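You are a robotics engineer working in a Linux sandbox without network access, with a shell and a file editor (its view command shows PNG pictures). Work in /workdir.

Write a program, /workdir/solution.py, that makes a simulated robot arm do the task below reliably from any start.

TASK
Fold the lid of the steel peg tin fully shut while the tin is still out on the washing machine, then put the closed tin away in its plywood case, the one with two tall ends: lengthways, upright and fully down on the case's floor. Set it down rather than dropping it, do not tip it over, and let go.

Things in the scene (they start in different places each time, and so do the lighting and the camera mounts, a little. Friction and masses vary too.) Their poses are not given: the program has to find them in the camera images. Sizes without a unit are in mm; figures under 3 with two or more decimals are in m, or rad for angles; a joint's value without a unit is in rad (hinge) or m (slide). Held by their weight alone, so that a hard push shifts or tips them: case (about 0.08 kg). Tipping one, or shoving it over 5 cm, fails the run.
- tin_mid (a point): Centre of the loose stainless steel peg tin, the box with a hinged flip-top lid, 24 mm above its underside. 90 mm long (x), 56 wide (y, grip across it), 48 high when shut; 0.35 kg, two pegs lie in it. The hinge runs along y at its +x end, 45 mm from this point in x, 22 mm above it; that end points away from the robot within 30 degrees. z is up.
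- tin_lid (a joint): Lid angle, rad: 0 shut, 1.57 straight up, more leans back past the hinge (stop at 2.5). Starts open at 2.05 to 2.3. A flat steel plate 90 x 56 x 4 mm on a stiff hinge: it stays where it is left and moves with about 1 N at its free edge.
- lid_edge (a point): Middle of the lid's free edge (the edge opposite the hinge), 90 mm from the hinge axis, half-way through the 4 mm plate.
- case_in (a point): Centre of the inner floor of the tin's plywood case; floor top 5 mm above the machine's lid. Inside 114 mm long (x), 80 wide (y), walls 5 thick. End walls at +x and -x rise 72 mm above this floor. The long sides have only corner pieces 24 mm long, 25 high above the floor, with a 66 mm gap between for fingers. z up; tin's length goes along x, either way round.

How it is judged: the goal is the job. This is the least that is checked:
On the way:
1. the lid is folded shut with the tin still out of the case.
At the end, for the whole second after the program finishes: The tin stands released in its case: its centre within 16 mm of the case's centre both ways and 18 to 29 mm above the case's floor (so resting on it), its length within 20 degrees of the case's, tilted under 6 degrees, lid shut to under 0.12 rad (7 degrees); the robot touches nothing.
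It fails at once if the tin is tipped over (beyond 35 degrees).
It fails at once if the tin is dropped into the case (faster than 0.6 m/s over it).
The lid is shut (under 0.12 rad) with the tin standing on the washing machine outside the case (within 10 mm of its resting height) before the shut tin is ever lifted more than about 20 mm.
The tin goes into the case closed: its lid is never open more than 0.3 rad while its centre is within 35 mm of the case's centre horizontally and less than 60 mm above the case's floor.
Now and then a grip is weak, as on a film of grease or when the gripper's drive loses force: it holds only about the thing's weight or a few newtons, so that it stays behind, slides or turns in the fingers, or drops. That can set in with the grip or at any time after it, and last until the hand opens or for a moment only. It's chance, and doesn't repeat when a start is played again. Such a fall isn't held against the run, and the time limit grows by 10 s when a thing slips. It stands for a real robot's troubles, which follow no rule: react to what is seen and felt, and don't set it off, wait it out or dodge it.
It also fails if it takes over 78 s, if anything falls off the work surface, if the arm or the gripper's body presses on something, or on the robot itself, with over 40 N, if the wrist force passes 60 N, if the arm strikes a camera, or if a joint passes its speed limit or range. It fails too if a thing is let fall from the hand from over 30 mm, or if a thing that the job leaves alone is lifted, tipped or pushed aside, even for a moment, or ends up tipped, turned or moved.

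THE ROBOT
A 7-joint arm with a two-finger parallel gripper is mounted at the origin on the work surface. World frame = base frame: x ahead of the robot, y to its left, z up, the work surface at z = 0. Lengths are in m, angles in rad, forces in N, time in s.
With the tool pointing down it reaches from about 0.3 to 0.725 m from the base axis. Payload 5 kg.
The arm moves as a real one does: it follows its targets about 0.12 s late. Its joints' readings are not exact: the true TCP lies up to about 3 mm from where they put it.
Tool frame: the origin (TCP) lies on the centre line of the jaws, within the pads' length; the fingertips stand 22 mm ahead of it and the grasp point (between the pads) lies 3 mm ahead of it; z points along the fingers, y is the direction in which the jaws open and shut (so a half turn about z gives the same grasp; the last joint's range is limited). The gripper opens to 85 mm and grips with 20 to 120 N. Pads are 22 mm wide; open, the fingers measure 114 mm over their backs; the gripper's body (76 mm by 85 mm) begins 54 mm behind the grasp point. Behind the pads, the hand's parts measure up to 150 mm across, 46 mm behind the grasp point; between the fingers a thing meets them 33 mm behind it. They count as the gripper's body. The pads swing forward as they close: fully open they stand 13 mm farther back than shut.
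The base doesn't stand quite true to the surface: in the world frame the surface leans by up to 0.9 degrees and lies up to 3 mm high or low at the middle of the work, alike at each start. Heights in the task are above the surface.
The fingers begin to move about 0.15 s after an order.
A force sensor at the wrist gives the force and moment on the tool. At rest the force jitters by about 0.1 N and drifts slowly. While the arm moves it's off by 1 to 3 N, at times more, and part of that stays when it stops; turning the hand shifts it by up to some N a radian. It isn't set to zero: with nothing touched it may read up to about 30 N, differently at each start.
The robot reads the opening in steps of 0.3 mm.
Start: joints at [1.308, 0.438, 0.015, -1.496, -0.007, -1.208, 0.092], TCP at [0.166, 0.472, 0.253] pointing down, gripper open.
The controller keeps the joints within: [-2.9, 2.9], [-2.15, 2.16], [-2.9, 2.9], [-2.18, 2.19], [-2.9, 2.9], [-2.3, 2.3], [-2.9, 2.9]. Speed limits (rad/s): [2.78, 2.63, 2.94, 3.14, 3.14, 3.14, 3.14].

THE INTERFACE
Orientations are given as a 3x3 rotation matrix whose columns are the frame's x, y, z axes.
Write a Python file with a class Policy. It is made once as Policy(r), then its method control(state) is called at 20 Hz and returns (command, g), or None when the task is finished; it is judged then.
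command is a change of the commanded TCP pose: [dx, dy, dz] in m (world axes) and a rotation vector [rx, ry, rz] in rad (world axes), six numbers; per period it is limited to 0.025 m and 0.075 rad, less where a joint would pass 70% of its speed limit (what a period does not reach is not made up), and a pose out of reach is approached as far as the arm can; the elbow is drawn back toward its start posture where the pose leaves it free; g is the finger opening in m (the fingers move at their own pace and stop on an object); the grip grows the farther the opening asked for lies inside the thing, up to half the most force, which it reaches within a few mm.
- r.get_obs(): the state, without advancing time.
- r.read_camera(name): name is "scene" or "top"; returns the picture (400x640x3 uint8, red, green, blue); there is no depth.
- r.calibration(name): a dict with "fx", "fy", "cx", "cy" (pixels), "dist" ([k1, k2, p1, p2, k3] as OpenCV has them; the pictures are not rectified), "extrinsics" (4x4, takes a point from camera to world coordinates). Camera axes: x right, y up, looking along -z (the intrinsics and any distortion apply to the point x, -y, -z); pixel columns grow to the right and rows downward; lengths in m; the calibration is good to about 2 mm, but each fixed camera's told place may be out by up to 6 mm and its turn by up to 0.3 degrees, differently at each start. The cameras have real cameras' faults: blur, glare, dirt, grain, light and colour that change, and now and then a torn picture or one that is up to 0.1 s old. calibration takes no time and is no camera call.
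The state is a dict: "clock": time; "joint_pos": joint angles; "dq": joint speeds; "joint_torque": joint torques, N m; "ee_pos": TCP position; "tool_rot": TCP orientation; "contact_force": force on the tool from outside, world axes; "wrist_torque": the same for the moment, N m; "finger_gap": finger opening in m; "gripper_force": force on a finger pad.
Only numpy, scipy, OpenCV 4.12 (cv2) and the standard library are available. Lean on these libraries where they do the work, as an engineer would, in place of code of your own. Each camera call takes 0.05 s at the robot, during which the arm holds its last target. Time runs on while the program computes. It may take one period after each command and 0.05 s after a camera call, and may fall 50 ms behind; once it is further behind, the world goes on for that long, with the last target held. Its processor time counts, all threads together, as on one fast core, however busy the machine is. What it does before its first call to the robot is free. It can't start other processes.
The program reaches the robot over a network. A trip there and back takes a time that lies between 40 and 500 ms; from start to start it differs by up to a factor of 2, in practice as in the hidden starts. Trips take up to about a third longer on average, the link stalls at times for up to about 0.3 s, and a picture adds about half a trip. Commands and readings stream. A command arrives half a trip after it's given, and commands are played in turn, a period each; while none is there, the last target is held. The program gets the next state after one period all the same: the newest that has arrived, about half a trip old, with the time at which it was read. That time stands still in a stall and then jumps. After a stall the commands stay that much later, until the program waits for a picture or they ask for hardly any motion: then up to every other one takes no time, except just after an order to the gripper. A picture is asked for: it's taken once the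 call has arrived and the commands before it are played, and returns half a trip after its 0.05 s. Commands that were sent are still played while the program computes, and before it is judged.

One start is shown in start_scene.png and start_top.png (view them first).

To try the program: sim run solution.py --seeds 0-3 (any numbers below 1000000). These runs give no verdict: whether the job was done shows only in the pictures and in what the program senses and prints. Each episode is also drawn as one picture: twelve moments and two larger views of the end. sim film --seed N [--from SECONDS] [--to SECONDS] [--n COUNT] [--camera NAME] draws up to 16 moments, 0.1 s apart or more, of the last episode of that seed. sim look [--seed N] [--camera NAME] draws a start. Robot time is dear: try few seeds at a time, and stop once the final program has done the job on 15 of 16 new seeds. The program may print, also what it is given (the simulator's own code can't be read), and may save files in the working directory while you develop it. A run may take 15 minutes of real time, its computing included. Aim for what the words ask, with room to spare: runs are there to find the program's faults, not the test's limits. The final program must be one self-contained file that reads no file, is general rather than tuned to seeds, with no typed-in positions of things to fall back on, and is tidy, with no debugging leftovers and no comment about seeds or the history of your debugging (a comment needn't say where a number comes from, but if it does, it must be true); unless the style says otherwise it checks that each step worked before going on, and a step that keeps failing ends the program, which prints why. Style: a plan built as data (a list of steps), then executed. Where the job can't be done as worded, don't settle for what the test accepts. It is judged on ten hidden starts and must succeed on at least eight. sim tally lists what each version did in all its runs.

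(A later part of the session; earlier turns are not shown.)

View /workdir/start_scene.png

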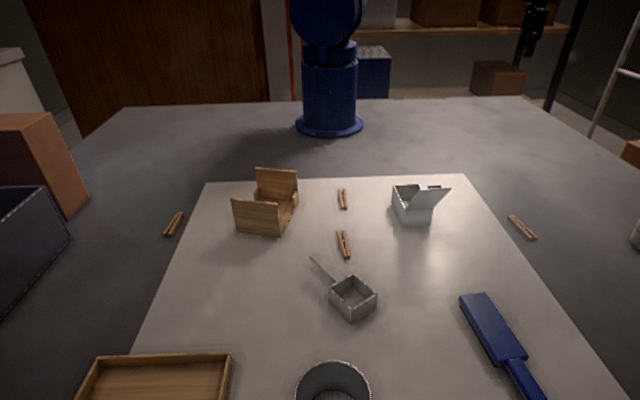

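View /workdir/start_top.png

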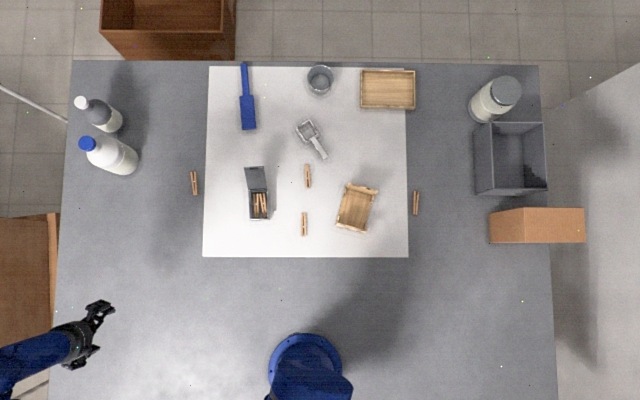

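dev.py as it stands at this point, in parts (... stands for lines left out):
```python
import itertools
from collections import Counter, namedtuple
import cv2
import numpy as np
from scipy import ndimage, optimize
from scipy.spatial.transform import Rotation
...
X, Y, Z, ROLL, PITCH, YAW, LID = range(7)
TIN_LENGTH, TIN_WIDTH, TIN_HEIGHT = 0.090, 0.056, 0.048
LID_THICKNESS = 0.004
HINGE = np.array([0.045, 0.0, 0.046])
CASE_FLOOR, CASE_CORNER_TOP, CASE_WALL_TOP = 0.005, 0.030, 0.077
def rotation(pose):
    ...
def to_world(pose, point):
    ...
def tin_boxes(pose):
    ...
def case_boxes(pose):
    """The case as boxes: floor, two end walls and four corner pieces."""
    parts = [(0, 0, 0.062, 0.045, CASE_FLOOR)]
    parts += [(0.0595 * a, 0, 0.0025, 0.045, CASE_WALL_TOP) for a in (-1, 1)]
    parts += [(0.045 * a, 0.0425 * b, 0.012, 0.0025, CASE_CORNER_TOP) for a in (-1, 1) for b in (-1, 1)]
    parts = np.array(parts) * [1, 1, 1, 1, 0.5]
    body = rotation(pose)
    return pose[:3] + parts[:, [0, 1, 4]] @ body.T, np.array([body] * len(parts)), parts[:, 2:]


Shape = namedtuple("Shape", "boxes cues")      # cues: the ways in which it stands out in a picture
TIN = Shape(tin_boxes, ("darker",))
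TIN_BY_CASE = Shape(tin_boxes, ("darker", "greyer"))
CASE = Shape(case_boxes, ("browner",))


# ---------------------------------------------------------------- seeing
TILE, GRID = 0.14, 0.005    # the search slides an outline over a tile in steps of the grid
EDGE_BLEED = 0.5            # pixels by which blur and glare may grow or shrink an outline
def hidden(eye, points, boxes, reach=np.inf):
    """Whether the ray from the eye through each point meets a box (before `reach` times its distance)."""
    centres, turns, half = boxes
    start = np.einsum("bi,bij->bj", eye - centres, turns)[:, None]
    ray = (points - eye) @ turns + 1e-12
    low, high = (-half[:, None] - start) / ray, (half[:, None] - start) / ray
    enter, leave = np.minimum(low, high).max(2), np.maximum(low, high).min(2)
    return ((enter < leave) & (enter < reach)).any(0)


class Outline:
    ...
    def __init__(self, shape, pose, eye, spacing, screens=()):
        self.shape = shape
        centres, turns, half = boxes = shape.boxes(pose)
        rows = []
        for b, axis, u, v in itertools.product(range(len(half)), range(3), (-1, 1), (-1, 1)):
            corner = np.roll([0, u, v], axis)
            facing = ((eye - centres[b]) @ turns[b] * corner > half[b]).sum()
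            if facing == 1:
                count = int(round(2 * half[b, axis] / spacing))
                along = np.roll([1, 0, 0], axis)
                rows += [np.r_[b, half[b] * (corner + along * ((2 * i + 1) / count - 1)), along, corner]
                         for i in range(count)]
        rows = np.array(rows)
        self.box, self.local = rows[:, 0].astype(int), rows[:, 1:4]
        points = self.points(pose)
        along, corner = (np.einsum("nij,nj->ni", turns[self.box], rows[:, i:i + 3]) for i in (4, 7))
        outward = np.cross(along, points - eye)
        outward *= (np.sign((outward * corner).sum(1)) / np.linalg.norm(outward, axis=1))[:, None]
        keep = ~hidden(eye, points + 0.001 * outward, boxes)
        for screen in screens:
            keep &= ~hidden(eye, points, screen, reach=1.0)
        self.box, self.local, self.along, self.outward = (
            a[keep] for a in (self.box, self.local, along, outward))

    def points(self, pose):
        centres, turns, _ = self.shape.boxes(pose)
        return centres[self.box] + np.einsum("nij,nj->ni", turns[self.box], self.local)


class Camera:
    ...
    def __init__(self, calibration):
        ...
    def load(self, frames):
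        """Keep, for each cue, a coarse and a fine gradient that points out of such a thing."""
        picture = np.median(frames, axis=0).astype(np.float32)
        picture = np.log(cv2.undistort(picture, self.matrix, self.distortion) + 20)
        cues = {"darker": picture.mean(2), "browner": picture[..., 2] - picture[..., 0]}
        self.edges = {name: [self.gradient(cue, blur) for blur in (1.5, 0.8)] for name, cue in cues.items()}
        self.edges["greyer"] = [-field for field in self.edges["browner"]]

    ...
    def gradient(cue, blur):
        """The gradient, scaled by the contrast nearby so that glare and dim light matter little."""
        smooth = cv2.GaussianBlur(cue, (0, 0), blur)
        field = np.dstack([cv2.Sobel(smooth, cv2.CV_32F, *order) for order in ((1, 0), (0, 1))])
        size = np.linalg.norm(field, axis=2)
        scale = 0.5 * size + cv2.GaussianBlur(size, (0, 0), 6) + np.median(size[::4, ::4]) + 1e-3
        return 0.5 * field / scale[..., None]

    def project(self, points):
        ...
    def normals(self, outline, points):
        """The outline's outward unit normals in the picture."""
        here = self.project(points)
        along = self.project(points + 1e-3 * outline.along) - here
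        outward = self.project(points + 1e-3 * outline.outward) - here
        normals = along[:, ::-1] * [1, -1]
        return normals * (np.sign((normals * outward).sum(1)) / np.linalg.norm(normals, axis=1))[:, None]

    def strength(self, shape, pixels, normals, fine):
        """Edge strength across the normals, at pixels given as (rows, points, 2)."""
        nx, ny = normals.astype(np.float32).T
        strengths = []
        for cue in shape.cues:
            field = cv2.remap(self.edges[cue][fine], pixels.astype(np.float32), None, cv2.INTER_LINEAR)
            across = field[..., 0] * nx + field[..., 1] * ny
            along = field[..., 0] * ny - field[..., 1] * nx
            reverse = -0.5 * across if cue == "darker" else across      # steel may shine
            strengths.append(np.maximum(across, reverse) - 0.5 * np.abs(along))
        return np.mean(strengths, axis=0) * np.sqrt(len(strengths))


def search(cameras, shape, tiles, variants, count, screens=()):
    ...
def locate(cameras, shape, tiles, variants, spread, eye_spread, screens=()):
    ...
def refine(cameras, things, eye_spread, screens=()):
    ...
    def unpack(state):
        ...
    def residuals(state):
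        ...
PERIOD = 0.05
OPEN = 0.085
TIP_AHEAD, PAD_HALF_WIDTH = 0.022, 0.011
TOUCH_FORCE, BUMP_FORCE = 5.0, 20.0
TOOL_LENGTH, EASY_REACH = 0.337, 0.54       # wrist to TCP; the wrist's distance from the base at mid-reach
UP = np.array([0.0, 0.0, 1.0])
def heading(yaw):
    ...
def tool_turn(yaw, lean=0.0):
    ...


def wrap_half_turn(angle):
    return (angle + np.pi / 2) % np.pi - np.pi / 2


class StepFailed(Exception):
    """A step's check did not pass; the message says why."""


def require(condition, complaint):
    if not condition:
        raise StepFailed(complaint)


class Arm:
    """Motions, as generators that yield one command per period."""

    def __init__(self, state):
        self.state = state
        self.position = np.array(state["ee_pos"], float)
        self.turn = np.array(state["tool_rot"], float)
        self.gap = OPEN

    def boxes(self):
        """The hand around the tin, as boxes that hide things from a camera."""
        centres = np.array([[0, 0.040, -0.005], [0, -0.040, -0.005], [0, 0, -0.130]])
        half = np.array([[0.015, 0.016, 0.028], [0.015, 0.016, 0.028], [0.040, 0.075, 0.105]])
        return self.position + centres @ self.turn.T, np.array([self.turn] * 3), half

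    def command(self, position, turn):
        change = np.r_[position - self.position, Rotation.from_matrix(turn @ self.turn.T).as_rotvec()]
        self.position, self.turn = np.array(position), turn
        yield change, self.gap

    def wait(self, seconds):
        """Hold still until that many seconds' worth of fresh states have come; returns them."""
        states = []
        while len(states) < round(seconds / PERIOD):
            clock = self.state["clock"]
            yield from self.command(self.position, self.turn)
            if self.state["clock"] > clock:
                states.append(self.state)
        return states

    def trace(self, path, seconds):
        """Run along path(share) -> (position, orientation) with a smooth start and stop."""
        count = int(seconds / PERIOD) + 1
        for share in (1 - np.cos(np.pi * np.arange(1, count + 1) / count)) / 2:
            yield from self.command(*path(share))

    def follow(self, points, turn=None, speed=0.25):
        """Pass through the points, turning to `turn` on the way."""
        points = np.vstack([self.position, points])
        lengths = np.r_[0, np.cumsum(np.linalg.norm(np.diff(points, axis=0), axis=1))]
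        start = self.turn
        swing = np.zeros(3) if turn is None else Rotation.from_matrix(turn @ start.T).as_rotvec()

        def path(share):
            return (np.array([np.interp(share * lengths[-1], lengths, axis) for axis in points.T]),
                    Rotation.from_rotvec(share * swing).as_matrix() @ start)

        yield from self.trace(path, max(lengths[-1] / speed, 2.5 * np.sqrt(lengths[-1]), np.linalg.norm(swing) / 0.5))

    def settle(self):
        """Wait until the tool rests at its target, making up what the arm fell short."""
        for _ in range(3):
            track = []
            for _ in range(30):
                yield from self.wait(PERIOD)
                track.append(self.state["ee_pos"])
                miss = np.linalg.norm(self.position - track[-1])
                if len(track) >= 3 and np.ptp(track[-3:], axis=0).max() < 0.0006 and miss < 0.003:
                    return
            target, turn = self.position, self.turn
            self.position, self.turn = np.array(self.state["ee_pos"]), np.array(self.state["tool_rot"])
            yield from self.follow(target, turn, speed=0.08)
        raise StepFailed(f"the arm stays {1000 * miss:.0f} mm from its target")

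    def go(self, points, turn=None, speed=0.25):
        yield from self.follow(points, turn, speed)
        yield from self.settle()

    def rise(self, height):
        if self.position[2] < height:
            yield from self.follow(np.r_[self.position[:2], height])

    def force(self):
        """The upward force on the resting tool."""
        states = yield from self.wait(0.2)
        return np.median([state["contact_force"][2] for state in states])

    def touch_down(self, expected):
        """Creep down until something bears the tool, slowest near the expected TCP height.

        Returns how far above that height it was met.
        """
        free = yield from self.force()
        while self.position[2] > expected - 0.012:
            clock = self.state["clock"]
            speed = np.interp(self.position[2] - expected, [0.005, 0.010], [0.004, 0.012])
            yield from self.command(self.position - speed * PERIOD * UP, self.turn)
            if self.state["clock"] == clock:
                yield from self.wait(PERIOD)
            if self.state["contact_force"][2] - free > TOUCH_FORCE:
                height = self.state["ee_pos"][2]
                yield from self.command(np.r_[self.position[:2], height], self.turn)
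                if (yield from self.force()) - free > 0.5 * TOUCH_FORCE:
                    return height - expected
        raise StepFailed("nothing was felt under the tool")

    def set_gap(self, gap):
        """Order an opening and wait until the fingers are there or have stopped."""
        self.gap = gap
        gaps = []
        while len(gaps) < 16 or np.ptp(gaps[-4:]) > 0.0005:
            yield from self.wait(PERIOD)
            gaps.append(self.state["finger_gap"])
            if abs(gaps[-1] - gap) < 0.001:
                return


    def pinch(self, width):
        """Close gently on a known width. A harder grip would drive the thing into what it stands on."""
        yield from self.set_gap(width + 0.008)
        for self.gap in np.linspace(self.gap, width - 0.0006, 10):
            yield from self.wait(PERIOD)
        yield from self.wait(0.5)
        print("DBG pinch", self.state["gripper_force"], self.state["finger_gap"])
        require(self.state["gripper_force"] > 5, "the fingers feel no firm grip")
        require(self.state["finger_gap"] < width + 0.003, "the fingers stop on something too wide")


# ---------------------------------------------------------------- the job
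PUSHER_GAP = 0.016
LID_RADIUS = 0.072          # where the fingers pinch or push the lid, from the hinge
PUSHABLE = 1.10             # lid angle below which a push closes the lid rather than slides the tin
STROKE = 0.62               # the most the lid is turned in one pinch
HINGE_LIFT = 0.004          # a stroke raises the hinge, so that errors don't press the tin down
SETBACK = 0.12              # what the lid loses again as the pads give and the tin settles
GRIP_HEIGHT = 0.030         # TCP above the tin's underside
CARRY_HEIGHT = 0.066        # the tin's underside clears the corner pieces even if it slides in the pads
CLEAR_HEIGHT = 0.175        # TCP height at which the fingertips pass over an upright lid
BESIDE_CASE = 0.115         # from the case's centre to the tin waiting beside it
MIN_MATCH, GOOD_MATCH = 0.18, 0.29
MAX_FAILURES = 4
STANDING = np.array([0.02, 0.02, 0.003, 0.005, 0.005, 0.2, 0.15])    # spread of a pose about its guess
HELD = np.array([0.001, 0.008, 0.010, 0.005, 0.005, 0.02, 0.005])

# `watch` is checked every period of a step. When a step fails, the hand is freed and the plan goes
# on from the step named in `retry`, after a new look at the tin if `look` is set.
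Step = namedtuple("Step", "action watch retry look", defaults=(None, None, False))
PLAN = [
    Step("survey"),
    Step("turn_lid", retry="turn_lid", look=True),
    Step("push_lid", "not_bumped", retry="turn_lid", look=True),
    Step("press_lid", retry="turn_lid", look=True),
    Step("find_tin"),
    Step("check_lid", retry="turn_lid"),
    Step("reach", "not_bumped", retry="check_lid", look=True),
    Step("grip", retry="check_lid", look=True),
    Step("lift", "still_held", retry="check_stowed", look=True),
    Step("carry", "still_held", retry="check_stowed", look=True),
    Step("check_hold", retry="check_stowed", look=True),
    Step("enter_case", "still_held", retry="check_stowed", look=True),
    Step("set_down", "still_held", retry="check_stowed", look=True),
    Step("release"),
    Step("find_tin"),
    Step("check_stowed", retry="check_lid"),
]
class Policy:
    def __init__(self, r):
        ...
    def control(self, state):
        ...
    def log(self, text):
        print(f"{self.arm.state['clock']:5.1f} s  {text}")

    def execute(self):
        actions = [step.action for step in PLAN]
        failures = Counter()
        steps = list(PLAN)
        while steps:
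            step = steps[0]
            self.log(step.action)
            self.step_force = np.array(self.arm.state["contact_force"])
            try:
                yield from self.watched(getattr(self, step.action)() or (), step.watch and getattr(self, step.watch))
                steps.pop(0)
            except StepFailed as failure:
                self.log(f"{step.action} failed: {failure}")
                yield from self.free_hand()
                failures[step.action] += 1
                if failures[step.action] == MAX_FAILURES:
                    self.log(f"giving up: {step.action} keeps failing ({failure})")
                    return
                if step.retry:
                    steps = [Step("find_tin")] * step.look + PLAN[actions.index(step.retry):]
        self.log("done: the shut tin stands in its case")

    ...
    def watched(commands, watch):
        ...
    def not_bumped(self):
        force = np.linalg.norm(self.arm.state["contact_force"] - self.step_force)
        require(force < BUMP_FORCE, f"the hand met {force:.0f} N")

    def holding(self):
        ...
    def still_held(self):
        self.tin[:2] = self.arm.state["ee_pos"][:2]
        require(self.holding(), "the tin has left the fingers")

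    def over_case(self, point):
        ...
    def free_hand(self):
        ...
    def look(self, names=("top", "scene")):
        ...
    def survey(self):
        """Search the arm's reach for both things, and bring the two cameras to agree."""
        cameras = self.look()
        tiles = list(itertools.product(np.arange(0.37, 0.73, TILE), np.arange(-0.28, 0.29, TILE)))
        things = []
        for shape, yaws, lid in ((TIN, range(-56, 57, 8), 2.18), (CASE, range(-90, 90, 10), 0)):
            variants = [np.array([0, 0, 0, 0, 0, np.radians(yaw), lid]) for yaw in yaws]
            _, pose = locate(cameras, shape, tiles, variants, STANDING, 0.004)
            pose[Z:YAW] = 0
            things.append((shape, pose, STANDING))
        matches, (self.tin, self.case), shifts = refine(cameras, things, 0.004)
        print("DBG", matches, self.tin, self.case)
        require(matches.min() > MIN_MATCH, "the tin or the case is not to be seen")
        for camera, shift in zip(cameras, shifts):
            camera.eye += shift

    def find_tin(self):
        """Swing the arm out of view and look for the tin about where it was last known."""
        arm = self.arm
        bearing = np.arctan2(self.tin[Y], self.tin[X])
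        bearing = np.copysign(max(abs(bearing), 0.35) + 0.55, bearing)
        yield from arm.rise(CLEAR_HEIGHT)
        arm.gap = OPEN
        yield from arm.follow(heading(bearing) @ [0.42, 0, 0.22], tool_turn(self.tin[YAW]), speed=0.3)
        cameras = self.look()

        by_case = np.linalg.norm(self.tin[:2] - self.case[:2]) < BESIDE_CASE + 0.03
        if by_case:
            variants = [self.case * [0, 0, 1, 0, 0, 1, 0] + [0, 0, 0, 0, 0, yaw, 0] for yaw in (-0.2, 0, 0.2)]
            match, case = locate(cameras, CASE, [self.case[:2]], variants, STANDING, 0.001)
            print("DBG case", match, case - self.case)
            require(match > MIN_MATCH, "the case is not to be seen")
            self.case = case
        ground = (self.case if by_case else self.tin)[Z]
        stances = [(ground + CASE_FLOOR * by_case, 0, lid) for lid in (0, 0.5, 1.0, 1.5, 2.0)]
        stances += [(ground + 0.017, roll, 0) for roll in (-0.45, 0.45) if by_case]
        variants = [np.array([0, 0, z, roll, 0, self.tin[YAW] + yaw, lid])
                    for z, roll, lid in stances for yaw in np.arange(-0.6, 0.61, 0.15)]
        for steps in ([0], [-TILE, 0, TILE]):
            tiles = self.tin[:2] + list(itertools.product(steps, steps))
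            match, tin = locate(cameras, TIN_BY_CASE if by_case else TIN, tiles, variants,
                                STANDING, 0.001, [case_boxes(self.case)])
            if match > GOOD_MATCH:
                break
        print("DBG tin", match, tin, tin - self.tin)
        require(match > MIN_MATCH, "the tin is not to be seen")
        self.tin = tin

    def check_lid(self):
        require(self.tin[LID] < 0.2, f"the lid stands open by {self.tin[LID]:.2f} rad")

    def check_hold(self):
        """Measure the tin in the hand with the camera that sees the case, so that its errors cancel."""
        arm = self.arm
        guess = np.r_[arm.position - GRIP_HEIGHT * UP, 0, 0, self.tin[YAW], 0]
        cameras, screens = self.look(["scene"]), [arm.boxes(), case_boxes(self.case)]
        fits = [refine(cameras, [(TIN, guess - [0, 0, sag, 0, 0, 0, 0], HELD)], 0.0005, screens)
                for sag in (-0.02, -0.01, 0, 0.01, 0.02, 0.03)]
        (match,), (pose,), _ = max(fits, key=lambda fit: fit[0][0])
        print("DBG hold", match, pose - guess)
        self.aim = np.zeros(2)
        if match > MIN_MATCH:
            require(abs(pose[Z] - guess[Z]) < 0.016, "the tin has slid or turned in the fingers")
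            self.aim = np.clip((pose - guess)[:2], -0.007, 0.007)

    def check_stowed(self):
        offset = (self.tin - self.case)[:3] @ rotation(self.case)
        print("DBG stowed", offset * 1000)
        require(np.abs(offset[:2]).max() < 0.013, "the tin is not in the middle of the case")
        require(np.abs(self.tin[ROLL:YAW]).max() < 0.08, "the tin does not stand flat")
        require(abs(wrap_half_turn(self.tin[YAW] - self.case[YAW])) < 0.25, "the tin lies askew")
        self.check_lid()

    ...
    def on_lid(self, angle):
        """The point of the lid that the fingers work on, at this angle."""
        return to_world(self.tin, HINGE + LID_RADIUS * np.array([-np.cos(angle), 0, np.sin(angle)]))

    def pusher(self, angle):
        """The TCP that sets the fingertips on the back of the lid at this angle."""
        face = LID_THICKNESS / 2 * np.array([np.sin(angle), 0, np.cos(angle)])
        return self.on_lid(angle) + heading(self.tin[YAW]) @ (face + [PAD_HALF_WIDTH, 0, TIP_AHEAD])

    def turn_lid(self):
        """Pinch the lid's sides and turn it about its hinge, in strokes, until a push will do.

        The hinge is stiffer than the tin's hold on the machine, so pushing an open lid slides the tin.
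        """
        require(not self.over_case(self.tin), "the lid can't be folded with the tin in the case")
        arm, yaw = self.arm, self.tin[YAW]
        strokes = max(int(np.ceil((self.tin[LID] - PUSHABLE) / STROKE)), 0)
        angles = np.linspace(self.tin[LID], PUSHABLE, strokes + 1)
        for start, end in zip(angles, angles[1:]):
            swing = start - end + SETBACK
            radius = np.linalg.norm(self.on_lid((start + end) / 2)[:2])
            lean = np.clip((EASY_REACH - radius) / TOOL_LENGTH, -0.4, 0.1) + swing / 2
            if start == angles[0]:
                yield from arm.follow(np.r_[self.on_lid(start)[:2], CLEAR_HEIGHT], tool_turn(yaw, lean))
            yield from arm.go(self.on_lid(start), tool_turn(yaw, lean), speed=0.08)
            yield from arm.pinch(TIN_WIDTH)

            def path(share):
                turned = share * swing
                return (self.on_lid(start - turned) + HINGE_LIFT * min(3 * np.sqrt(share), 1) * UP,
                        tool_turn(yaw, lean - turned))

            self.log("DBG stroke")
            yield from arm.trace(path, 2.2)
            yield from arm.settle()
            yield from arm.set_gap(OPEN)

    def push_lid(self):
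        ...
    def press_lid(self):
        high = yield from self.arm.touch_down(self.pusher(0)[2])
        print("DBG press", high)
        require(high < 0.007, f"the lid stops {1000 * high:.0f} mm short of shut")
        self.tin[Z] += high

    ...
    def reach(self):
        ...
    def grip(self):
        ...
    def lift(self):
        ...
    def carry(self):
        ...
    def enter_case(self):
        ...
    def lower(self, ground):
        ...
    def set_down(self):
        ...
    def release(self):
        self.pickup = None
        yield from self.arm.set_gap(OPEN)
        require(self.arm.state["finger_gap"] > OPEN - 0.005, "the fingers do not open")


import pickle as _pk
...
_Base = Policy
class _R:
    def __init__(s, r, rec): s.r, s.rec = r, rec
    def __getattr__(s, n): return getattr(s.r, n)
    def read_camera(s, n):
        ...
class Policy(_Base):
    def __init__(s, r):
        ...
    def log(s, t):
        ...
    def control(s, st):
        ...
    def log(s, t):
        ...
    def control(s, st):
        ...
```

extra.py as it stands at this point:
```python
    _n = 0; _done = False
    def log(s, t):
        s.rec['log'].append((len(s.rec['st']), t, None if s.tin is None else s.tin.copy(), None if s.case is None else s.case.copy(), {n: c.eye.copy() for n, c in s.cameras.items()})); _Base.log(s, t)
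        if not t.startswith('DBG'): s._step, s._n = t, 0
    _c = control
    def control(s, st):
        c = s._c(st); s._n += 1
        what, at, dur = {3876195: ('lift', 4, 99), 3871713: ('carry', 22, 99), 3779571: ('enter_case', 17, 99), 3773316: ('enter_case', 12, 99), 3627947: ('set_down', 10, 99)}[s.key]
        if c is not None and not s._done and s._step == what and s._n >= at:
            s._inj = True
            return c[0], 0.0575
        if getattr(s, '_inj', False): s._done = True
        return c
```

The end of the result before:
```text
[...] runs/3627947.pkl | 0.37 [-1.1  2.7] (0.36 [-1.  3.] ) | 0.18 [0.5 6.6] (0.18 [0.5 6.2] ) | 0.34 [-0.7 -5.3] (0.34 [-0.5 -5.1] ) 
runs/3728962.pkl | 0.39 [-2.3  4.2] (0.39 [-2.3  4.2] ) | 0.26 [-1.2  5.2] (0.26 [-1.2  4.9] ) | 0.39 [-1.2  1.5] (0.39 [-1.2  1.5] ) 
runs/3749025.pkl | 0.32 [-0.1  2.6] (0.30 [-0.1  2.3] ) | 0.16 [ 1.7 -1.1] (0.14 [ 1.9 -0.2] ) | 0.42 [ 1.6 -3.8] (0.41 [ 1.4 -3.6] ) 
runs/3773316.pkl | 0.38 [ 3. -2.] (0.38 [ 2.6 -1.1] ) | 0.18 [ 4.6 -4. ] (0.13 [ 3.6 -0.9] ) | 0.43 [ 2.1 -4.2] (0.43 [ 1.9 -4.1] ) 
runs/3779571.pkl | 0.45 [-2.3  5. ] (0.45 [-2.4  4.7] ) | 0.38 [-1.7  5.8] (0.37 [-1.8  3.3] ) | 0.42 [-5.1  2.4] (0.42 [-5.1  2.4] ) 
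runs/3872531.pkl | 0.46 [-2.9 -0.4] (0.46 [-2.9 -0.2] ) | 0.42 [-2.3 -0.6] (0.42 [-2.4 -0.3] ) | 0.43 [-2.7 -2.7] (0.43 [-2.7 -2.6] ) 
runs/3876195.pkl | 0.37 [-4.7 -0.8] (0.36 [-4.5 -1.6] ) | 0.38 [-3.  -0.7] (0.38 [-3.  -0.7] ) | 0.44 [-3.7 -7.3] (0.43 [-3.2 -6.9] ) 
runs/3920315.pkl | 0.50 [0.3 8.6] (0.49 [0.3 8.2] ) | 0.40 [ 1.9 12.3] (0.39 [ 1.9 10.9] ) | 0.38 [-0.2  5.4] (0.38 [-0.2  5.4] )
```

```bash
cd /workdir; cat > solution.py <<'E'
"""Fold the peg tin's lid shut, then stand the tin in its plywood case.

The tin and the case are found by fitting box models to their outlines in both cameras. The job is
the list PLAN; Policy.execute runs it step by step and goes back to an earlier step if a check fails.
"""
import itertools
from collections import Counter, namedtuple

import cv2
import numpy as np
from scipy import ndimage, optimize
from scipy.spatial.transform import Rotation

cv2.setNumThreads(1)

# ---------------------------------------------------------------- the things
# A pose is (x, y, z, roll, pitch, yaw, lid angle); its origin is the middle of the underside.
X, Y, Z, ROLL, PITCH, YAW, LID = range(7)
UP = np.array([0.0, 0.0, 1.0])
TIN_LENGTH, TIN_WIDTH, TIN_HEIGHT = 0.090, 0.056, 0.048
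LID_THICKNESS = 0.004
HINGE = np.array([0.045, 0.0, 0.046])
CASE_FLOOR, CASE_CORNER_TOP, CASE_WALL_TOP = 0.005, 0.030, 0.077


def rotation(pose):
    return Rotation.from_euler("xyz", pose[ROLL:LID]).as_matrix()


def heading(yaw):
    return Rotation.from_euler("z", yaw).as_matrix()


def to_world(pose, point):
    return pose[:3] + rotation(pose) @ point


def wrap_half_turn(angle):
    return (angle + np.pi / 2) % np.pi - np.pi / 2


def tin_boxes(pose):
    """The tin's body and lid as boxes: (centres, orientations, half sizes)."""
    body = rotation(pose)
    lid = body @ Rotation.from_euler("y", pose[LID]).as_matrix()
    half = np.array([[TIN_LENGTH, TIN_WIDTH, TIN_HEIGHT - LID_THICKNESS],
                     [TIN_LENGTH, TIN_WIDTH, LID_THICKNESS]]) / 2
    centres = [body[:, 2] * half[0, 2], body @ HINGE - lid[:, 0] * half[1, 0]]
    return pose[:3] + centres, np.array([body, lid]), half


def barrel_boxes(pose):
    """The black barrel of the tin's hinge as a box."""
    return to_world(pose, HINGE)[None], rotation(pose)[None], np.array([[0.003, 0.024, 0.003]])


def case_boxes(pose):
    """The case as boxes: floor, two end walls and four corner pieces."""
    parts = [(0, 0, 0.062, 0.045, CASE_FLOOR)]      # centre x, y, half length, half width, height
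    parts += [(0.0595 * a, 0, 0.0025, 0.045, CASE_WALL_TOP) for a in (-1, 1)]
    parts += [(0.045 * a, 0.0425 * b, 0.012, 0.0025, CASE_CORNER_TOP) for a in (-1, 1) for b in (-1, 1)]
    parts = np.array(parts) * [1, 1, 1, 1, 0.5]
    body = rotation(pose)
    return pose[:3] + parts[:, [0, 1, 4]] @ body.T, np.array([body] * len(parts)), parts[:, 2:]


Shape = namedtuple("Shape", "boxes cues")      # cues: the ways in which it stands out in a picture
TIN = Shape(tin_boxes, ("darker",))
TIN_BY_CASE = Shape(tin_boxes, ("darker", "greyer"))
BARREL = Shape(barrel_boxes, ("darker",))
CASE = Shape(case_boxes, ("browner",))

# ---------------------------------------------------------------- seeing
TILE, GRID = 0.14, 0.005    # the search slides an outline over a tile in steps of the grid
EDGE_BLEED = 0.5            # pixels by which blur and glare may grow or shrink an outline
# The twelve edges of a box: the middle of each, in half sizes, and its direction.
EDGE_MIDDLE = np.array([np.roll([0, u, v], axis) for axis in range(3) for u in (-1, 1) for v in (-1, 1)])
EDGE_ALONG = 1 - np.abs(EDGE_MIDDLE)


def hidden(eye, points, boxes, reach=np.inf):
    """Whether the ray from the eye through each point meets a box before `reach` times its distance."""
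    centres, turns, half = boxes
    start = np.einsum("bi,bij->bj", eye - centres, turns)[:, None]
    ray = (points - eye) @ turns + 1e-12
    low, high = (-half[:, None] - start) / ray, (half[:, None] - start) / ray
    enter, leave = np.minimum(low, high).max(2), np.maximum(low, high).min(2)
    return ((enter < leave) & (enter < reach)).any(0)


class Outline:
    """Points along a shape's outline as seen from one place, but for those behind the `screens`."""

    def __init__(self, shape, pose, eye, spacing, screens=()):
        self.shape = shape
        centres, turns, half = boxes = shape.boxes(pose)
        seen_from = np.einsum("bi,bij->bj", eye - centres, turns)
        facing = (seen_from[:, None] * EDGE_MIDDLE > half[:, None]).sum(2)
        box, edge = np.nonzero(facing == 1)         # edges between a near face and a far one
        counts = np.rint(2 * (half[box] * EDGE_ALONG[edge]).sum(1) / spacing).astype(int)
        place = np.concatenate([(2 * np.arange(n) + 1) / n - 1 for n in counts if n])
        self.box, edge = np.repeat(box, counts), np.repeat(edge, counts)
        self.local = half[self.box] * (EDGE_MIDDLE[edge] + place[:, None] * EDGE_ALONG[edge])
        points = self.points(pose)
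        along, middle = (np.einsum("nij,nj->ni", turns[self.box], a[edge]) for a in (EDGE_ALONG, EDGE_MIDDLE))
        outward = np.cross(along, points - eye)
        outward *= (np.sign((outward * middle).sum(1)) / np.linalg.norm(outward, axis=1))[:, None]
        keep = ~hidden(eye, points + 0.001 * outward, boxes)
        for screen in screens:
            keep &= ~hidden(eye, points, screen, reach=1.0)
        self.box, self.local, self.along, self.outward = (a[keep] for a in (self.box, self.local, along, outward))

    def points(self, pose):
        centres, turns, _ = self.shape.boxes(pose)
        return centres[self.box] + np.einsum("nij,nj->ni", turns[self.box], self.local)


class Camera:
    """One camera: its projection, and its latest picture, rectified and turned into edge fields."""

    def __init__(self, calibration):
        c = calibration
        self.matrix = np.array([[c["fx"], 0, c["cx"]], [0, c["fy"], c["cy"]], [0, 0, 1]])
        self.distortion = np.asarray(c["dist"], float)
        extrinsics = np.asarray(c["extrinsics"], float)
        self.eye = extrinsics[:3, 3].copy()
        self.rays = self.matrix @ np.diag([1, -1, -1]) @ extrinsics[:3, :3].T
        self.edges = {}

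    def load(self, frames):
        """Keep, for each cue, a coarse and a fine gradient that points out of such a thing."""
        picture = np.median(frames, axis=0).astype(np.float32)
        picture = np.log(cv2.undistort(picture, self.matrix, self.distortion) + 20)
        cues = {"darker": picture.mean(2), "browner": picture[..., 2] - picture[..., 0]}
        self.edges = {name: [self.gradient(cue, blur) for blur in (1.5, 0.8)] for name, cue in cues.items()}
        self.edges["greyer"] = [-field for field in self.edges["browner"]]

    @staticmethod
    def gradient(cue, blur):
        """The gradient, scaled by the contrast nearby so that glare and dim light matter little."""
        smooth = cv2.GaussianBlur(cue, (0, 0), blur)
        field = np.dstack([cv2.Sobel(smooth, cv2.CV_32F, *order) for order in ((1, 0), (0, 1))])
        size = np.linalg.norm(field, axis=2)
        scale = 0.5 * size + cv2.GaussianBlur(size, (0, 0), 6) + np.median(size[::4, ::4]) + 1e-3
        return 0.5 * field / scale[..., None]

    def project(self, points):
        pixels = (points - self.eye) @ self.rays.T
        return pixels[..., :2] / pixels[..., 2:]

    def normals(self, outline, points):
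        """The outline's outward unit normals in the picture."""
        here = self.project(points)
        along = self.project(points + 1e-3 * outline.along) - here
        outward = self.project(points + 1e-3 * outline.outward) - here
        normals = along[:, ::-1] * [1, -1]
        return normals * (np.sign((normals * outward).sum(1)) / np.linalg.norm(normals, axis=1))[:, None]

    def strength(self, shape, pixels, normals, fine):
        """Edge strength across the normals, at pixels given as (rows, points, 2)."""
        nx, ny = normals.astype(np.float32).T
        strengths = []
        for cue in shape.cues:
            field = cv2.remap(self.edges[cue][fine], pixels.astype(np.float32), None, cv2.INTER_LINEAR)
            across = field[..., 0] * nx + field[..., 1] * ny
            along = field[..., 0] * ny - field[..., 1] * nx
            if cue == "darker":                     # in places steel is the brighter of the two
                across = np.maximum(across, -0.5 * across)
            strengths.append(across - 0.5 * np.abs(along))
        return np.mean(strengths, axis=0) * np.sqrt(len(strengths))


def search(cameras, shape, tiles, variants, screens):
    """The best few poses on a grid: each variant (a pose at x = y = 0) is slid over each tile."""
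    steps = np.arange(-TILE / 2, TILE / 2 + 1e-6, GRID)
    shifts = np.array([(a, b, 0) for a in steps for b in steps])
    found = []
    for variant, tile in itertools.product(variants, tiles):
        pose = variant + np.r_[tile, np.zeros(5)]
        total = np.zeros(len(shifts))
        for camera in cameras:
            outline = Outline(shape, pose, camera.eye, 0.012, screens)
            points = outline.points(pose)
            if len(points):
                score = camera.strength(shape, camera.project(points + shifts[:, None]),
                                        camera.normals(outline, points), fine=False).mean(1)
                total += ndimage.maximum_filter(score.reshape(len(steps), -1), 3).ravel() + 0.3 * score
        best = np.argmax(total)
        found.append((total[best], pose + np.r_[shifts[best], np.zeros(4)]))
    found.sort(key=lambda item: -item[0])
    return [pose for _, pose in found[:6]]


def refine(cameras, things, spread, eye_spread, screens=()):
    """Fit things, given as (shape, guess), and a small shift of each camera to the edges.

    Returns each thing's match (about 0.4 for a clear outline), the poses and the shifts.
    """
    views = list(itertools.product(range(len(things)), range(len(cameras))))
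    guesses = np.array([guess for _, guess in things])
    sigma = np.r_[np.tile(spread, len(things)), np.full(3 * len(cameras), eye_spread),
                  np.full(len(views), EDGE_BLEED)]
    state = np.zeros(len(sigma))

    def unpack(state):
        changes, shifts, bleeds = np.split(state * sigma, [guesses.size, len(sigma) - len(views)])
        return guesses + changes.reshape(-1, 7), shifts.reshape(-1, 3), dict(zip(views, bleeds))

    def residuals(state):
        poses, shifts, bleeds = unpack(state)
        misses = []
        for t, c, outline, edge, normals, weight in pairs:
            pixels = cameras[c].project(outline.points(poses[t]) - shifts[c])
            misses.append(weight * (((pixels - edge) * normals).sum(1) + bleeds[t, c]))
        return np.concatenate(misses + [state])

    for reach in (3.0, 2.0, 1.5, 1.0, 0.8):         # pixels within which an edge is sought
        poses, shifts, bleeds = unpack(state)
        offsets = np.linspace(-2 * reach, 2 * reach, 25)
        pairs, matches = [], np.zeros(len(things))
        for t, c in views:
            camera, shape = cameras[c], things[t][0]
            outline = Outline(shape, poses[t], camera.eye + shifts[c], 0.005, screens)
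            points = outline.points(poses[t]) - shifts[c]
            if not len(points):
                continue
            normals = camera.normals(outline, points)
            pixels = camera.project(points) + (offsets + bleeds[t, c])[:, None, None] * normals
            profile = camera.strength(shape, pixels, normals, fine=True)
            peaks = profile * (profile >= ndimage.maximum_filter1d(profile, 3, axis=0))
            peaks *= np.exp(-0.5 * (offsets / reach) ** 2)[:, None]
            edge = pixels[peaks.argmax(0), np.arange(len(points))]
            pairs.append((t, c, outline, edge, normals, 1.5 * np.sqrt(peaks.max(0).clip(0))))
            matches[t] += profile[len(offsets) // 2].mean() / len(cameras)
        state -= np.linalg.lstsq(optimize.approx_fprime(state, residuals, 1e-3), residuals(state), rcond=None)[0]
    return (matches, *unpack(state)[:2])


def best_fit(cameras, shape, guesses, spread, eye_spread, screens=()):
    """Refine each guess and return the best: (match, pose)."""
    fits = [refine(cameras, [(shape, guess)], spread, eye_spread, screens) for guess in guesses]
    matches, poses, _ = max(fits, key=lambda fit: fit[0][0])
    return matches[0], poses[0]


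# ---------------------------------------------------------------- the arm
PERIOD = 0.05
OPEN = 0.085
TIP_AHEAD, PAD_HALF_WIDTH = 0.022, 0.011
TOOL_LENGTH, EASY_REACH = 0.337, 0.54       # wrist to TCP; the wrist's distance from the base at mid-reach
TOUCH_FORCE, BUMP_FORCE = 5.0, 20.0         # at the wrist
FIRM_GRIP, ANY_GRIP = 5.0, 0.7              # on a pad


def tool_turn(yaw, lean=0.0):
    """The tool pointing down with its jaws across the heading and its wrist leaning along it."""
    return Rotation.from_euler("yz", [lean, yaw]).as_matrix() @ np.diag([1.0, -1.0, -1.0])


class StepFailed(Exception):
    """A step's check did not pass; the message says why."""


def require(condition, complaint):
    if not condition:
        raise StepFailed(complaint)


def watched(commands, watch):
    """Pass the commands on, calling `watch` after each; it may raise StepFailed."""
    for command in commands:
        yield command
        watch()


class Arm:
    """Motions, as generators that yield one command per period."""

    def __init__(self, state):
        self.state = state
        self.position = np.array(state["ee_pos"], float)
        self.turn = np.array(state["tool_rot"], float)
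        self.gap = OPEN

    def boxes(self):
        """The fingers around the tin and the hand's body, as boxes that hide things from a camera."""
        centres = np.array([[0, 0.040, -0.005], [0, -0.040, -0.005], [0, 0, -0.130]])
        half = np.array([[0.015, 0.016, 0.028], [0.015, 0.016, 0.028], [0.040, 0.075, 0.105]])
        return self.position + centres @ self.turn.T, np.array([self.turn] * 3), half

    def command(self, position, turn):
        change = np.r_[position - self.position, Rotation.from_matrix(turn @ self.turn.T).as_rotvec()]
        self.position, self.turn = np.array(position), turn
        yield change, self.gap

    def wait(self, seconds):
        """Hold still until that many seconds' worth of fresh states have come; returns them."""
        states = []
        while len(states) < round(seconds / PERIOD):
            clock = self.state["clock"]
            yield from self.command(self.position, self.turn)
            if self.state["clock"] > clock:
                states.append(self.state)
        return states

    def trace(self, path, seconds):
        """Run along path(share) -> (position, orientation) with a smooth start and stop."""
        count = int(seconds / PERIOD) + 1
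        for share in (1 - np.cos(np.pi * np.arange(1, count + 1) / count)) / 2:
            yield from self.command(*path(share))

    def follow(self, points, turn=None, speed=0.25):
        """Pass through the points, turning to `turn` on the way."""
        points = np.vstack([self.position, points])
        lengths = np.r_[0, np.cumsum(np.linalg.norm(np.diff(points, axis=0), axis=1))]
        start = self.turn
        swing = np.zeros(3) if turn is None else Rotation.from_matrix(turn @ start.T).as_rotvec()
        turn_rate = np.interp(speed, [0.08, 0.25], [0.5, 0.75])

        def path(share):
            return (np.array([np.interp(share * lengths[-1], lengths, axis) for axis in points.T]),
                    Rotation.from_rotvec(share * swing).as_matrix() @ start)

        yield from self.trace(path, max(lengths[-1] / speed, 2.5 * np.sqrt(lengths[-1]),
                                        np.linalg.norm(swing) / turn_rate))

    def settle(self):
        """Wait until the tool rests at its target, making up what the arm fell short."""
        for _ in range(3):
            track = []
            for _ in range(30):
                yield from self.wait(PERIOD)
                track.append(self.state["ee_pos"])
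                miss = np.linalg.norm(self.position - track[-1])
                if len(track) >= 3 and np.ptp(track[-3:], axis=0).max() < 0.0006 and miss < 0.003:
                    return
            target, turn = self.position, self.turn
            self.position, self.turn = np.array(self.state["ee_pos"]), np.array(self.state["tool_rot"])
            yield from self.follow(target, turn, speed=0.08)
        raise StepFailed(f"the arm stays {1000 * miss:.0f} mm from its target")

    def go(self, points, turn=None, speed=0.25):
        yield from self.follow(points, turn, speed)
        yield from self.settle()

    def rise(self, height):
        if self.position[Z] < height:
            yield from self.follow(np.r_[self.position[:2], height])

    def force(self):
        """The upward force on the resting tool."""
        states = yield from self.wait(0.2)
        return np.median([state["contact_force"][Z] for state in states])

    def touch_down(self, expected):
        """Creep down until something bears the tool, slowest near the expected TCP height.

        Returns how far above that height it was met.
        """
        free = yield from self.force()
        while self.position[Z] > expected - 0.012:
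            clock = self.state["clock"]
            speed = np.interp(self.position[Z] - expected, [0.005, 0.010], [0.004, 0.012])
            yield from self.command(self.position - speed * PERIOD * UP, self.turn)
            if self.state["clock"] == clock:        # the link stalls: don't go on blind
                yield from self.wait(PERIOD)
            if self.state["contact_force"][Z] - free > TOUCH_FORCE:
                height = self.state["ee_pos"][Z]
                yield from self.command(np.r_[self.position[:2], height], self.turn)
                if (yield from self.force()) - free > 0.5 * TOUCH_FORCE:
                    return height - expected
        raise StepFailed("nothing was felt under the tool")

    def set_gap(self, gap):
        """Order an opening and wait until the fingers are there or have stopped."""
        self.gap = gap
        gaps = []
        while len(gaps) < 20 or np.ptp(gaps[-4:]) > 0.0005:
            yield from self.wait(PERIOD)
            gaps.append(self.state["finger_gap"])
            if abs(gaps[-1] - gap) < 0.001:
                return

    def pinch(self, width):
        """Grip a known width with about 20 N.

        The pads swing forward as they close, so a hard grip would press the thing on what it stands on.
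        """
        yield from self.set_gap(width + 0.008)
        for gap in np.linspace(self.gap, width - 0.0006, 10):
            self.gap = gap
            yield from self.wait(PERIOD)
        for _ in range(25):
            yield from self.wait(PERIOD)
            if self.state["gripper_force"] > FIRM_GRIP:
                break
        yield from self.wait(0.15)
        require(self.state["gripper_force"] > FIRM_GRIP, "the fingers feel no firm grip")
        require(self.state["finger_gap"] < width + 0.010, "the fingers stop on something too wide")


# ---------------------------------------------------------------- the job
PUSHER_GAP = 0.016
LID_RADIUS = 0.072          # where the fingers pinch or push the lid, from the hinge
PUSHABLE = 1.10             # lid angle below which a push closes the lid rather than slides the tin
STROKE = 0.63               # the most the lid is turned in one pinch
HINGE_LIFT = 0.004          # a stroke raises the hinge, so that errors don't press the tin down
SETBACK = 0.12              # what the lid may lose again as the pads give and the tin settles
GRIP_HEIGHT = 0.032         # TCP above the tin's underside
CARRY_HEIGHT = 0.066        # the tin's underside clears the corner pieces even if it slides in the pads
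CLEAR_HEIGHT = 0.175        # TCP height at which the fingertips pass over an upright lid
BESIDE_CASE = 0.115         # from the case's centre to the tin waiting beside it
MIN_MATCH, GOOD_MATCH = 0.18, 0.29
MAX_FAILURES = 4
REACH_TILES = list(itertools.product(np.arange(0.37, 0.73, TILE), np.arange(-0.28, 0.29, TILE)))
# How far a pose may lie from its guess.
STANDING = np.array([0.02, 0.02, 0.003, 0.005, 0.005, 0.2, 0.15])
HELD = np.array([0.001, 0.008, 0.010, 0.005, 0.005, 0.02, 0.005])

# `action` and `watch` name methods of Policy; the watch is checked every period of the step.
# When a step fails the hand is freed, and the plan goes on from the step named in `retry` (the same
# step if none is), after a new look at the tin if `look` is set.
Step = namedtuple("Step", "action watch retry look", defaults=(None, None, False))
PLAN = [
    Step("survey"),
    Step("turn_lid", retry="turn_lid", look=True),
    Step("push_lid", "not_bumped", retry="turn_lid", look=True),
    Step("press_lid", retry="turn_lid", look=True),
    Step("find_tin"),
    Step("check_lid", retry="turn_lid"),
    Step("reach", "not_bumped", retry="check_lid", look=True),
    Step("grip", retry="check_lid", look=True),
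    Step("lift", "firmly_held", retry="check_lid", look=True),
    Step("carry", "still_held", retry="check_stowed", look=True),
    Step("check_hold", retry="check_stowed", look=True),
    Step("enter_case", "still_held", retry="check_stowed", look=True),
    Step("set_down", "still_held", retry="check_stowed", look=True),
    Step("release"),
    Step("find_tin"),
    Step("check_stowed", retry="check_lid"),
]


class Policy:
    def __init__(self, r):
        self.robot = r
        self.cameras = {name: Camera(r.calibration(name)) for name in ("top", "scene")}
        self.arm = Arm(r.get_obs())
        self.tin = self.case = None     # their poses, as last known
        self.pickup = None              # while the tin is held: its pose when it was gripped
        self.aim = np.zeros(2)          # from the TCP to the held tin, as the cameras see it
        self.step_force = None          # wrist force at the start of the step
        self.commands = self.execute()

    def control(self, state):
        self.arm.state = state
        return next(self.commands, None)

    def log(self, text):
        print(f"{self.arm.state['clock']:5.1f} s  {text}")

    def execute(self):
        actions = [step.action for step in PLAN]
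        failures = Counter()
        steps = list(PLAN)
        while steps:
            step = steps[0]
            self.log(step.action)
            self.step_force = np.array(self.arm.state["contact_force"])
            try:
                commands = getattr(self, step.action)() or ()       # a step that only looks has none
                yield from watched(commands, getattr(self, step.watch)) if step.watch else commands
                steps.pop(0)
            except StepFailed as failure:
                self.log(f"{step.action} failed: {failure}")
                yield from self.free_hand()
                failures[step.action] += 1
                if failures[step.action] == MAX_FAILURES:
                    self.log(f"giving up: {step.action} keeps failing ({failure})")
                    return
                if step.retry:
                    steps = [Step("find_tin")] * step.look + PLAN[actions.index(step.retry):]
        self.log("done: the shut tin stands in its case")

    # ------------------------------------------------------------ watches and recovery
    def not_bumped(self):
        force = np.linalg.norm(self.arm.state["contact_force"] - self.step_force)
        require(force < BUMP_FORCE, f"the hand met {force:.0f} N")

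    def still_held(self):
        self.tin[:2] = self.arm.state["ee_pos"][:2]
        require(self.arm.state["gripper_force"] > ANY_GRIP, "the tin has left the fingers")

    def firmly_held(self):
        self.still_held()
        require(self.arm.state["gripper_force"] > FIRM_GRIP, "the grip has gone weak")

    def over_case(self, point):
        return np.linalg.norm(point[:2] - self.case[:2]) < 0.02

    def put_back(self):
        """Set the held tin down: in the case if it is over its floor, and else where it came from."""
        arm, ground = self.arm, self.case[Z] + CASE_FLOOR
        if not self.over_case(arm.position):
            ground, self.tin[YAW] = self.pickup[[Z, YAW]]
            yield from arm.go(np.r_[self.pickup[:2], arm.position[Z]], tool_turn(self.tin[YAW]), speed=0.15)
        yield from self.lower(ground)

    def free_hand(self):
        if self.pickup is not None and self.arm.state["gripper_force"] > ANY_GRIP:
            try:
                yield from watched(self.put_back(), self.still_held)
            except StepFailed as failure:
                self.log(f"while putting it back: {failure}")
        self.pickup = None
        if self.arm.gap != PUSHER_GAP:              # the pushing fingers may be inside the tin
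            yield from self.arm.set_gap(OPEN)

    # ------------------------------------------------------------ looking
    def look(self, names=("top", "scene")):
        for name in names:
            self.cameras[name].load([self.robot.read_camera(name) for _ in range(3)])
        return [self.cameras[name] for name in names]

    def survey(self):
        """Search the arm's reach for both things, and bring the two cameras to agree."""
        cameras = self.look()
        things = []
        for shape, yaws, lid in ((TIN, range(-56, 57, 8), 2.18), (CASE, range(-90, 90, 10), 0)):
            variants = [np.array([0, 0, 0, 0, 0, np.radians(yaw), lid]) for yaw in yaws]
            _, pose = best_fit(cameras, shape, search(cameras, shape, REACH_TILES, variants, ()), STANDING, 0.004)
            pose[Z:YAW] = 0
            things.append((shape, pose))
        matches, (self.tin, self.case), shifts = refine(cameras, things, STANDING, 0.004)
        require(matches.min() > MIN_MATCH, "the tin or the case is not to be seen")
        for camera, shift in zip(cameras, shifts):
            camera.eye += shift

    def find_case(self, cameras):
        """Fit the case again, as the tin may have nudged it."""
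        variants = [np.array([0, 0, self.case[Z], 0, 0, self.case[YAW] + yaw, 0]) for yaw in (-0.2, 0, 0.2)]
        match, case = best_fit(cameras, CASE, search(cameras, CASE, [self.case[:2]], variants, ()), STANDING, 0.001)
        require(match > MIN_MATCH, "the case is not to be seen")
        self.case = case

    def find_tin(self):
        """Swing the arm out of view and look for the tin about where it was last known."""
        arm = self.arm
        bearing = np.arctan2(self.tin[Y], self.tin[X])
        bearing = np.copysign(max(abs(bearing), 0.35) + 0.55, bearing)
        yield from arm.rise(CLEAR_HEIGHT)
        arm.gap = OPEN
        yield from arm.follow(heading(bearing) @ [0.42, 0, 0.22], tool_turn(self.tin[YAW]), speed=0.3)
        cameras = self.look()

        shape, ground, leaning = TIN, self.tin[Z], []
        if np.linalg.norm(self.tin[:2] - self.case[:2]) < BESIDE_CASE + 0.03:
            self.find_case(cameras)
            shape, ground = TIN_BY_CASE, self.case[Z] + CASE_FLOOR
            leaning = [(ground + 0.012, roll, 0) for roll in (-0.45, 0.45)]     # on the corner pieces
        stances = [(ground, 0, lid) for lid in (0, 0.5, 1.0, 1.5, 2.0)] + leaning
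        variants = [np.array([0, 0, z, roll, 0, self.tin[YAW] + yaw, lid])
                    for z, roll, lid in stances for yaw in np.arange(-0.6, 0.61, 0.15)]
        screens = [case_boxes(self.case)]
        for steps in ([0], [-TILE, 0, TILE]):
            tiles = self.tin[:2] + list(itertools.product(steps, steps))
            match, tin = best_fit(cameras, shape, search(cameras, shape, tiles, variants, screens),
                                  STANDING, 0.001, screens)
            if match > GOOD_MATCH:
                break
        require(match > MIN_MATCH, "the tin is not to be seen")
        self.tin = tin

    def check_lid(self):
        require(self.tin[LID] < 0.2, f"the lid stands open by {self.tin[LID]:.2f} rad")

    def check_hold(self):
        """See where the tin hangs, with a camera that also sees the case, so that its errors cancel.

        The outline and the hinge's barrel are measured apart, and only what both show is believed.
        """
        arm = self.arm
        cameras, screens = self.look(["scene"]), [arm.boxes(), case_boxes(self.case)]
        expected = np.r_[arm.position - GRIP_HEIGHT * UP, 0, 0, self.tin[YAW], 0]
        guesses = [expected + np.r_[dz * UP, np.zeros(4)] for dz in np.linspace(-0.03, 0.02, 6)]
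        fits = [best_fit(cameras, shape, guesses, HELD, 0.0005, screens) for shape in (TIN, BARREL)]
        offsets = [pose[:3] - expected[:3] if match > MIN_MATCH else np.zeros(3) for match, pose in fits]
        offset = np.median(offsets + [np.zeros(3)], axis=0)
        require(abs(offset[Z]) < 0.014, "the tin has slid or turned in the fingers")
        self.aim = np.clip(offset[:2], -0.007, 0.007)

    def check_stowed(self):
        offset = (self.tin - self.case)[:3] @ rotation(self.case)
        skew = wrap_half_turn(self.tin[YAW] - self.case[YAW])
        self.log(f"the tin lies {1000 * offset[X]:.0f} mm along and {1000 * offset[Y]:.0f} mm across from the "
                 f"case's centre, turned {np.degrees(skew):.0f} degrees, lid {self.tin[LID]:.2f} rad")
        require(np.abs(offset[:2]).max() < 0.014, "the tin is not in the middle of the case")
        require(offset[Z] < CASE_FLOOR + 0.008 and np.abs(self.tin[ROLL:YAW]).max() < 0.08,
                "the tin does not stand on the case's floor")
        require(abs(skew) < 0.28, "the tin lies askew")
        self.check_lid()

    # ------------------------------------------------------------ the lid
    def on_lid(self, angle):
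        """The point of the lid that the fingers work on, at this angle."""
        return to_world(self.tin, HINGE + LID_RADIUS * np.array([-np.cos(angle), 0, np.sin(angle)]))

    def pusher(self, angle):
        """The TCP that sets the fingertips on the back of the lid at this angle."""
        face = LID_THICKNESS / 2 * np.array([np.sin(angle), 0, np.cos(angle)])
        return self.on_lid(angle) + heading(self.tin[YAW]) @ (face + [PAD_HALF_WIDTH, 0, TIP_AHEAD])

    def turn_lid(self):
        """Pinch the lid's sides and turn it about its hinge, in strokes, until a push will do.

        A push on the wide-open lid can slide the tin along instead of turning the stiff hinge.
        """
        require(not self.over_case(self.tin), "the lid can't be folded with the tin in the case")
        arm, yaw = self.arm, self.tin[YAW]
        strokes = max(int(np.ceil((self.tin[LID] - PUSHABLE) / STROKE)), 0)
        angles = np.linspace(self.tin[LID], PUSHABLE, strokes + 1)
        for start, end in zip(angles, angles[1:]):
            swing = start - end + SETBACK
            radius = np.linalg.norm(self.on_lid((start + end) / 2)[:2])
            lean = np.clip((EASY_REACH - radius) / TOOL_LENGTH, -0.4, 0.1) + swing / 2

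            def stroke(share):
                return (self.on_lid(start - share * swing) + HINGE_LIFT * min(3 * np.sqrt(share), 1) * UP,
                        tool_turn(yaw, lean - share * swing))

            if start == angles[0]:
                yield from arm.follow(np.r_[self.on_lid(start)[:2], CLEAR_HEIGHT], tool_turn(yaw, lean))
            yield from arm.go(*stroke(0), speed=0.08)
            yield from arm.pinch(TIN_WIDTH)
            yield from arm.trace(stroke, 2.2)
            yield from arm.settle()
            yield from arm.set_gap(OPEN)

    def push_lid(self):
        """Sweep the fingertips from behind the upright position down to just above shut."""
        arm, yaw = self.arm, self.tin[YAW]
        start = self.pusher(np.pi / 2) + 0.010 * heading(yaw)[:, 0]
        yield from arm.rise(CLEAR_HEIGHT)
        arm.gap = PUSHER_GAP
        yield from arm.go(np.r_[start[:2], CLEAR_HEIGHT], tool_turn(yaw))
        yield from arm.go([start] + [self.pusher(a) for a in np.linspace(np.pi / 2, 0.16, 30)], speed=0.06)

    def press_lid(self):
        """Press until the lid meets the rim: the hinge alone would give way under far less force."""
        high = yield from self.arm.touch_down(self.pusher(0)[Z])
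        require(high < 0.007, f"the lid stops {1000 * high:.0f} mm short of shut")
        self.tin[Z] += high

    # ------------------------------------------------------------ the transfer
    def reach(self):
        target = to_world(self.tin, TIN_HEIGHT / 2 * UP) + (GRIP_HEIGHT - TIN_HEIGHT / 2) * UP
        yield from self.arm.follow(target + 0.09 * UP, tool_turn(self.tin[YAW]), speed=0.3)
        yield from self.arm.go(target, speed=0.08)

    def grip(self):
        yield from self.arm.pinch(TIN_WIDTH)
        self.pickup = self.tin.copy()

    def lift(self):
        yield from self.arm.go(np.r_[self.arm.position[:2], self.case[Z] + CARRY_HEIGHT + GRIP_HEIGHT], speed=0.08)

    def carry(self):
        """Bring the tin alongside the case's nearer open side, parallel to it."""
        self.tin[YAW] += wrap_half_turn(self.case[YAW] - self.tin[YAW])
        across = heading(self.tin[YAW])[:2, 1]
        beside = self.case[:2] + across * np.copysign(BESIDE_CASE, across @ (self.tin - self.case)[:2])
        yield from self.arm.go(np.r_[beside, self.arm.position[Z]], tool_turn(self.tin[YAW]), speed=0.15)

    def enter_case(self):
        yield from self.arm.go(np.r_[self.case[:2] - self.aim, self.arm.position[Z]], speed=0.12)

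    def lower(self, ground):
        """Lower the held tin until it is borne, by feel from the height at which a slid tin could land."""
        arm, rest = self.arm, ground + GRIP_HEIGHT
        yield from arm.follow(np.r_[arm.position[:2], min(rest + 0.035, arm.position[Z])], speed=0.05)
        yield from arm.touch_down(rest)

    def set_down(self):
        yield from self.lower(self.case[Z] + CASE_FLOOR)

    def release(self):
        self.pickup = None
        yield from self.arm.set_gap(OPEN)
        require(self.arm.state["finger_gap"] > OPEN - 0.005, "the fingers do not open")
E
cat solution.py dbg.py extra.py > dev.py; sim run dev.py --seeds 21,24,25 | grep -E "seed|peaks|key|lies|fail|done|giving|while|Error|Trace"
```

```text
seed 21: ran (58.75 s, 3.8 s of it while the program computed)
  peaks (forces smoothed over 0.04 s; joint_speed as a share of its limit): {'wrist_N': 19.05, 'joint_speed': 0.52}
    key 3871713
     36.0 s  carry failed: the tin has left the fingers
     38.8 s  the tin lies -2 mm along and 91 mm across from the case's centre, turned -20 degrees, lid -0.05 rad
     38.8 s  check_stowed failed: the tin is not in the middle of the case
     56.0 s  the tin lies 2 mm along and 3 mm across from the case's centre, turned 0 degrees, lid -0.04 rad
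     56.0 s  done: the shut tin stands in its case
seed 24: ran (69.08 s, 4.36 s of it while the program computed)
  peaks (forces smoothed over 0.04 s; joint_speed as a share of its limit): {'wrist_N': 56.05, 'joint_speed': 0.49}
    key 3773316
     38.9 s  enter_case failed: the tin has left the fingers
     41.5 s  the tin lies -3 mm along and -20 mm across from the case's centre, turned -2 degrees, lid -0.04 rad
     41.5 s  check_stowed failed: the tin is not in the middle of the case
     47.7 s  grip failed: the fingers stop on something too wide
     66.1 s  the tin lies 1 mm along and -7 mm across from the case's centre, turned 1 degrees, lid -0.04 rad
     66.1 s  done: the shut tin stands in its case
seed 25: ran (45.68 s, 3.49 s of it while the program computed)
  peaks (forces smoothed over 0.04 s; joint_speed as a share of its limit): {'wrist_N': 21.32, 'joint_speed': 0.36}
    key 3627947
     39.9 s  set_down failed: the tin has left the fingers
     42.5 s  the tin lies -1 mm along and 4 mm across from the case's centre, turned -2 degrees, lid 0.01 rad
     42.5 s  done: the shut tin stands in its case
seed 21 drawn, picture: /workdir/pics/film_33_21.png
seed 24 drawn, picture: /workdir/pics/film_33_24.png
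seed 25 drawn, picture: /workdir/pics/film_33_25.png
```

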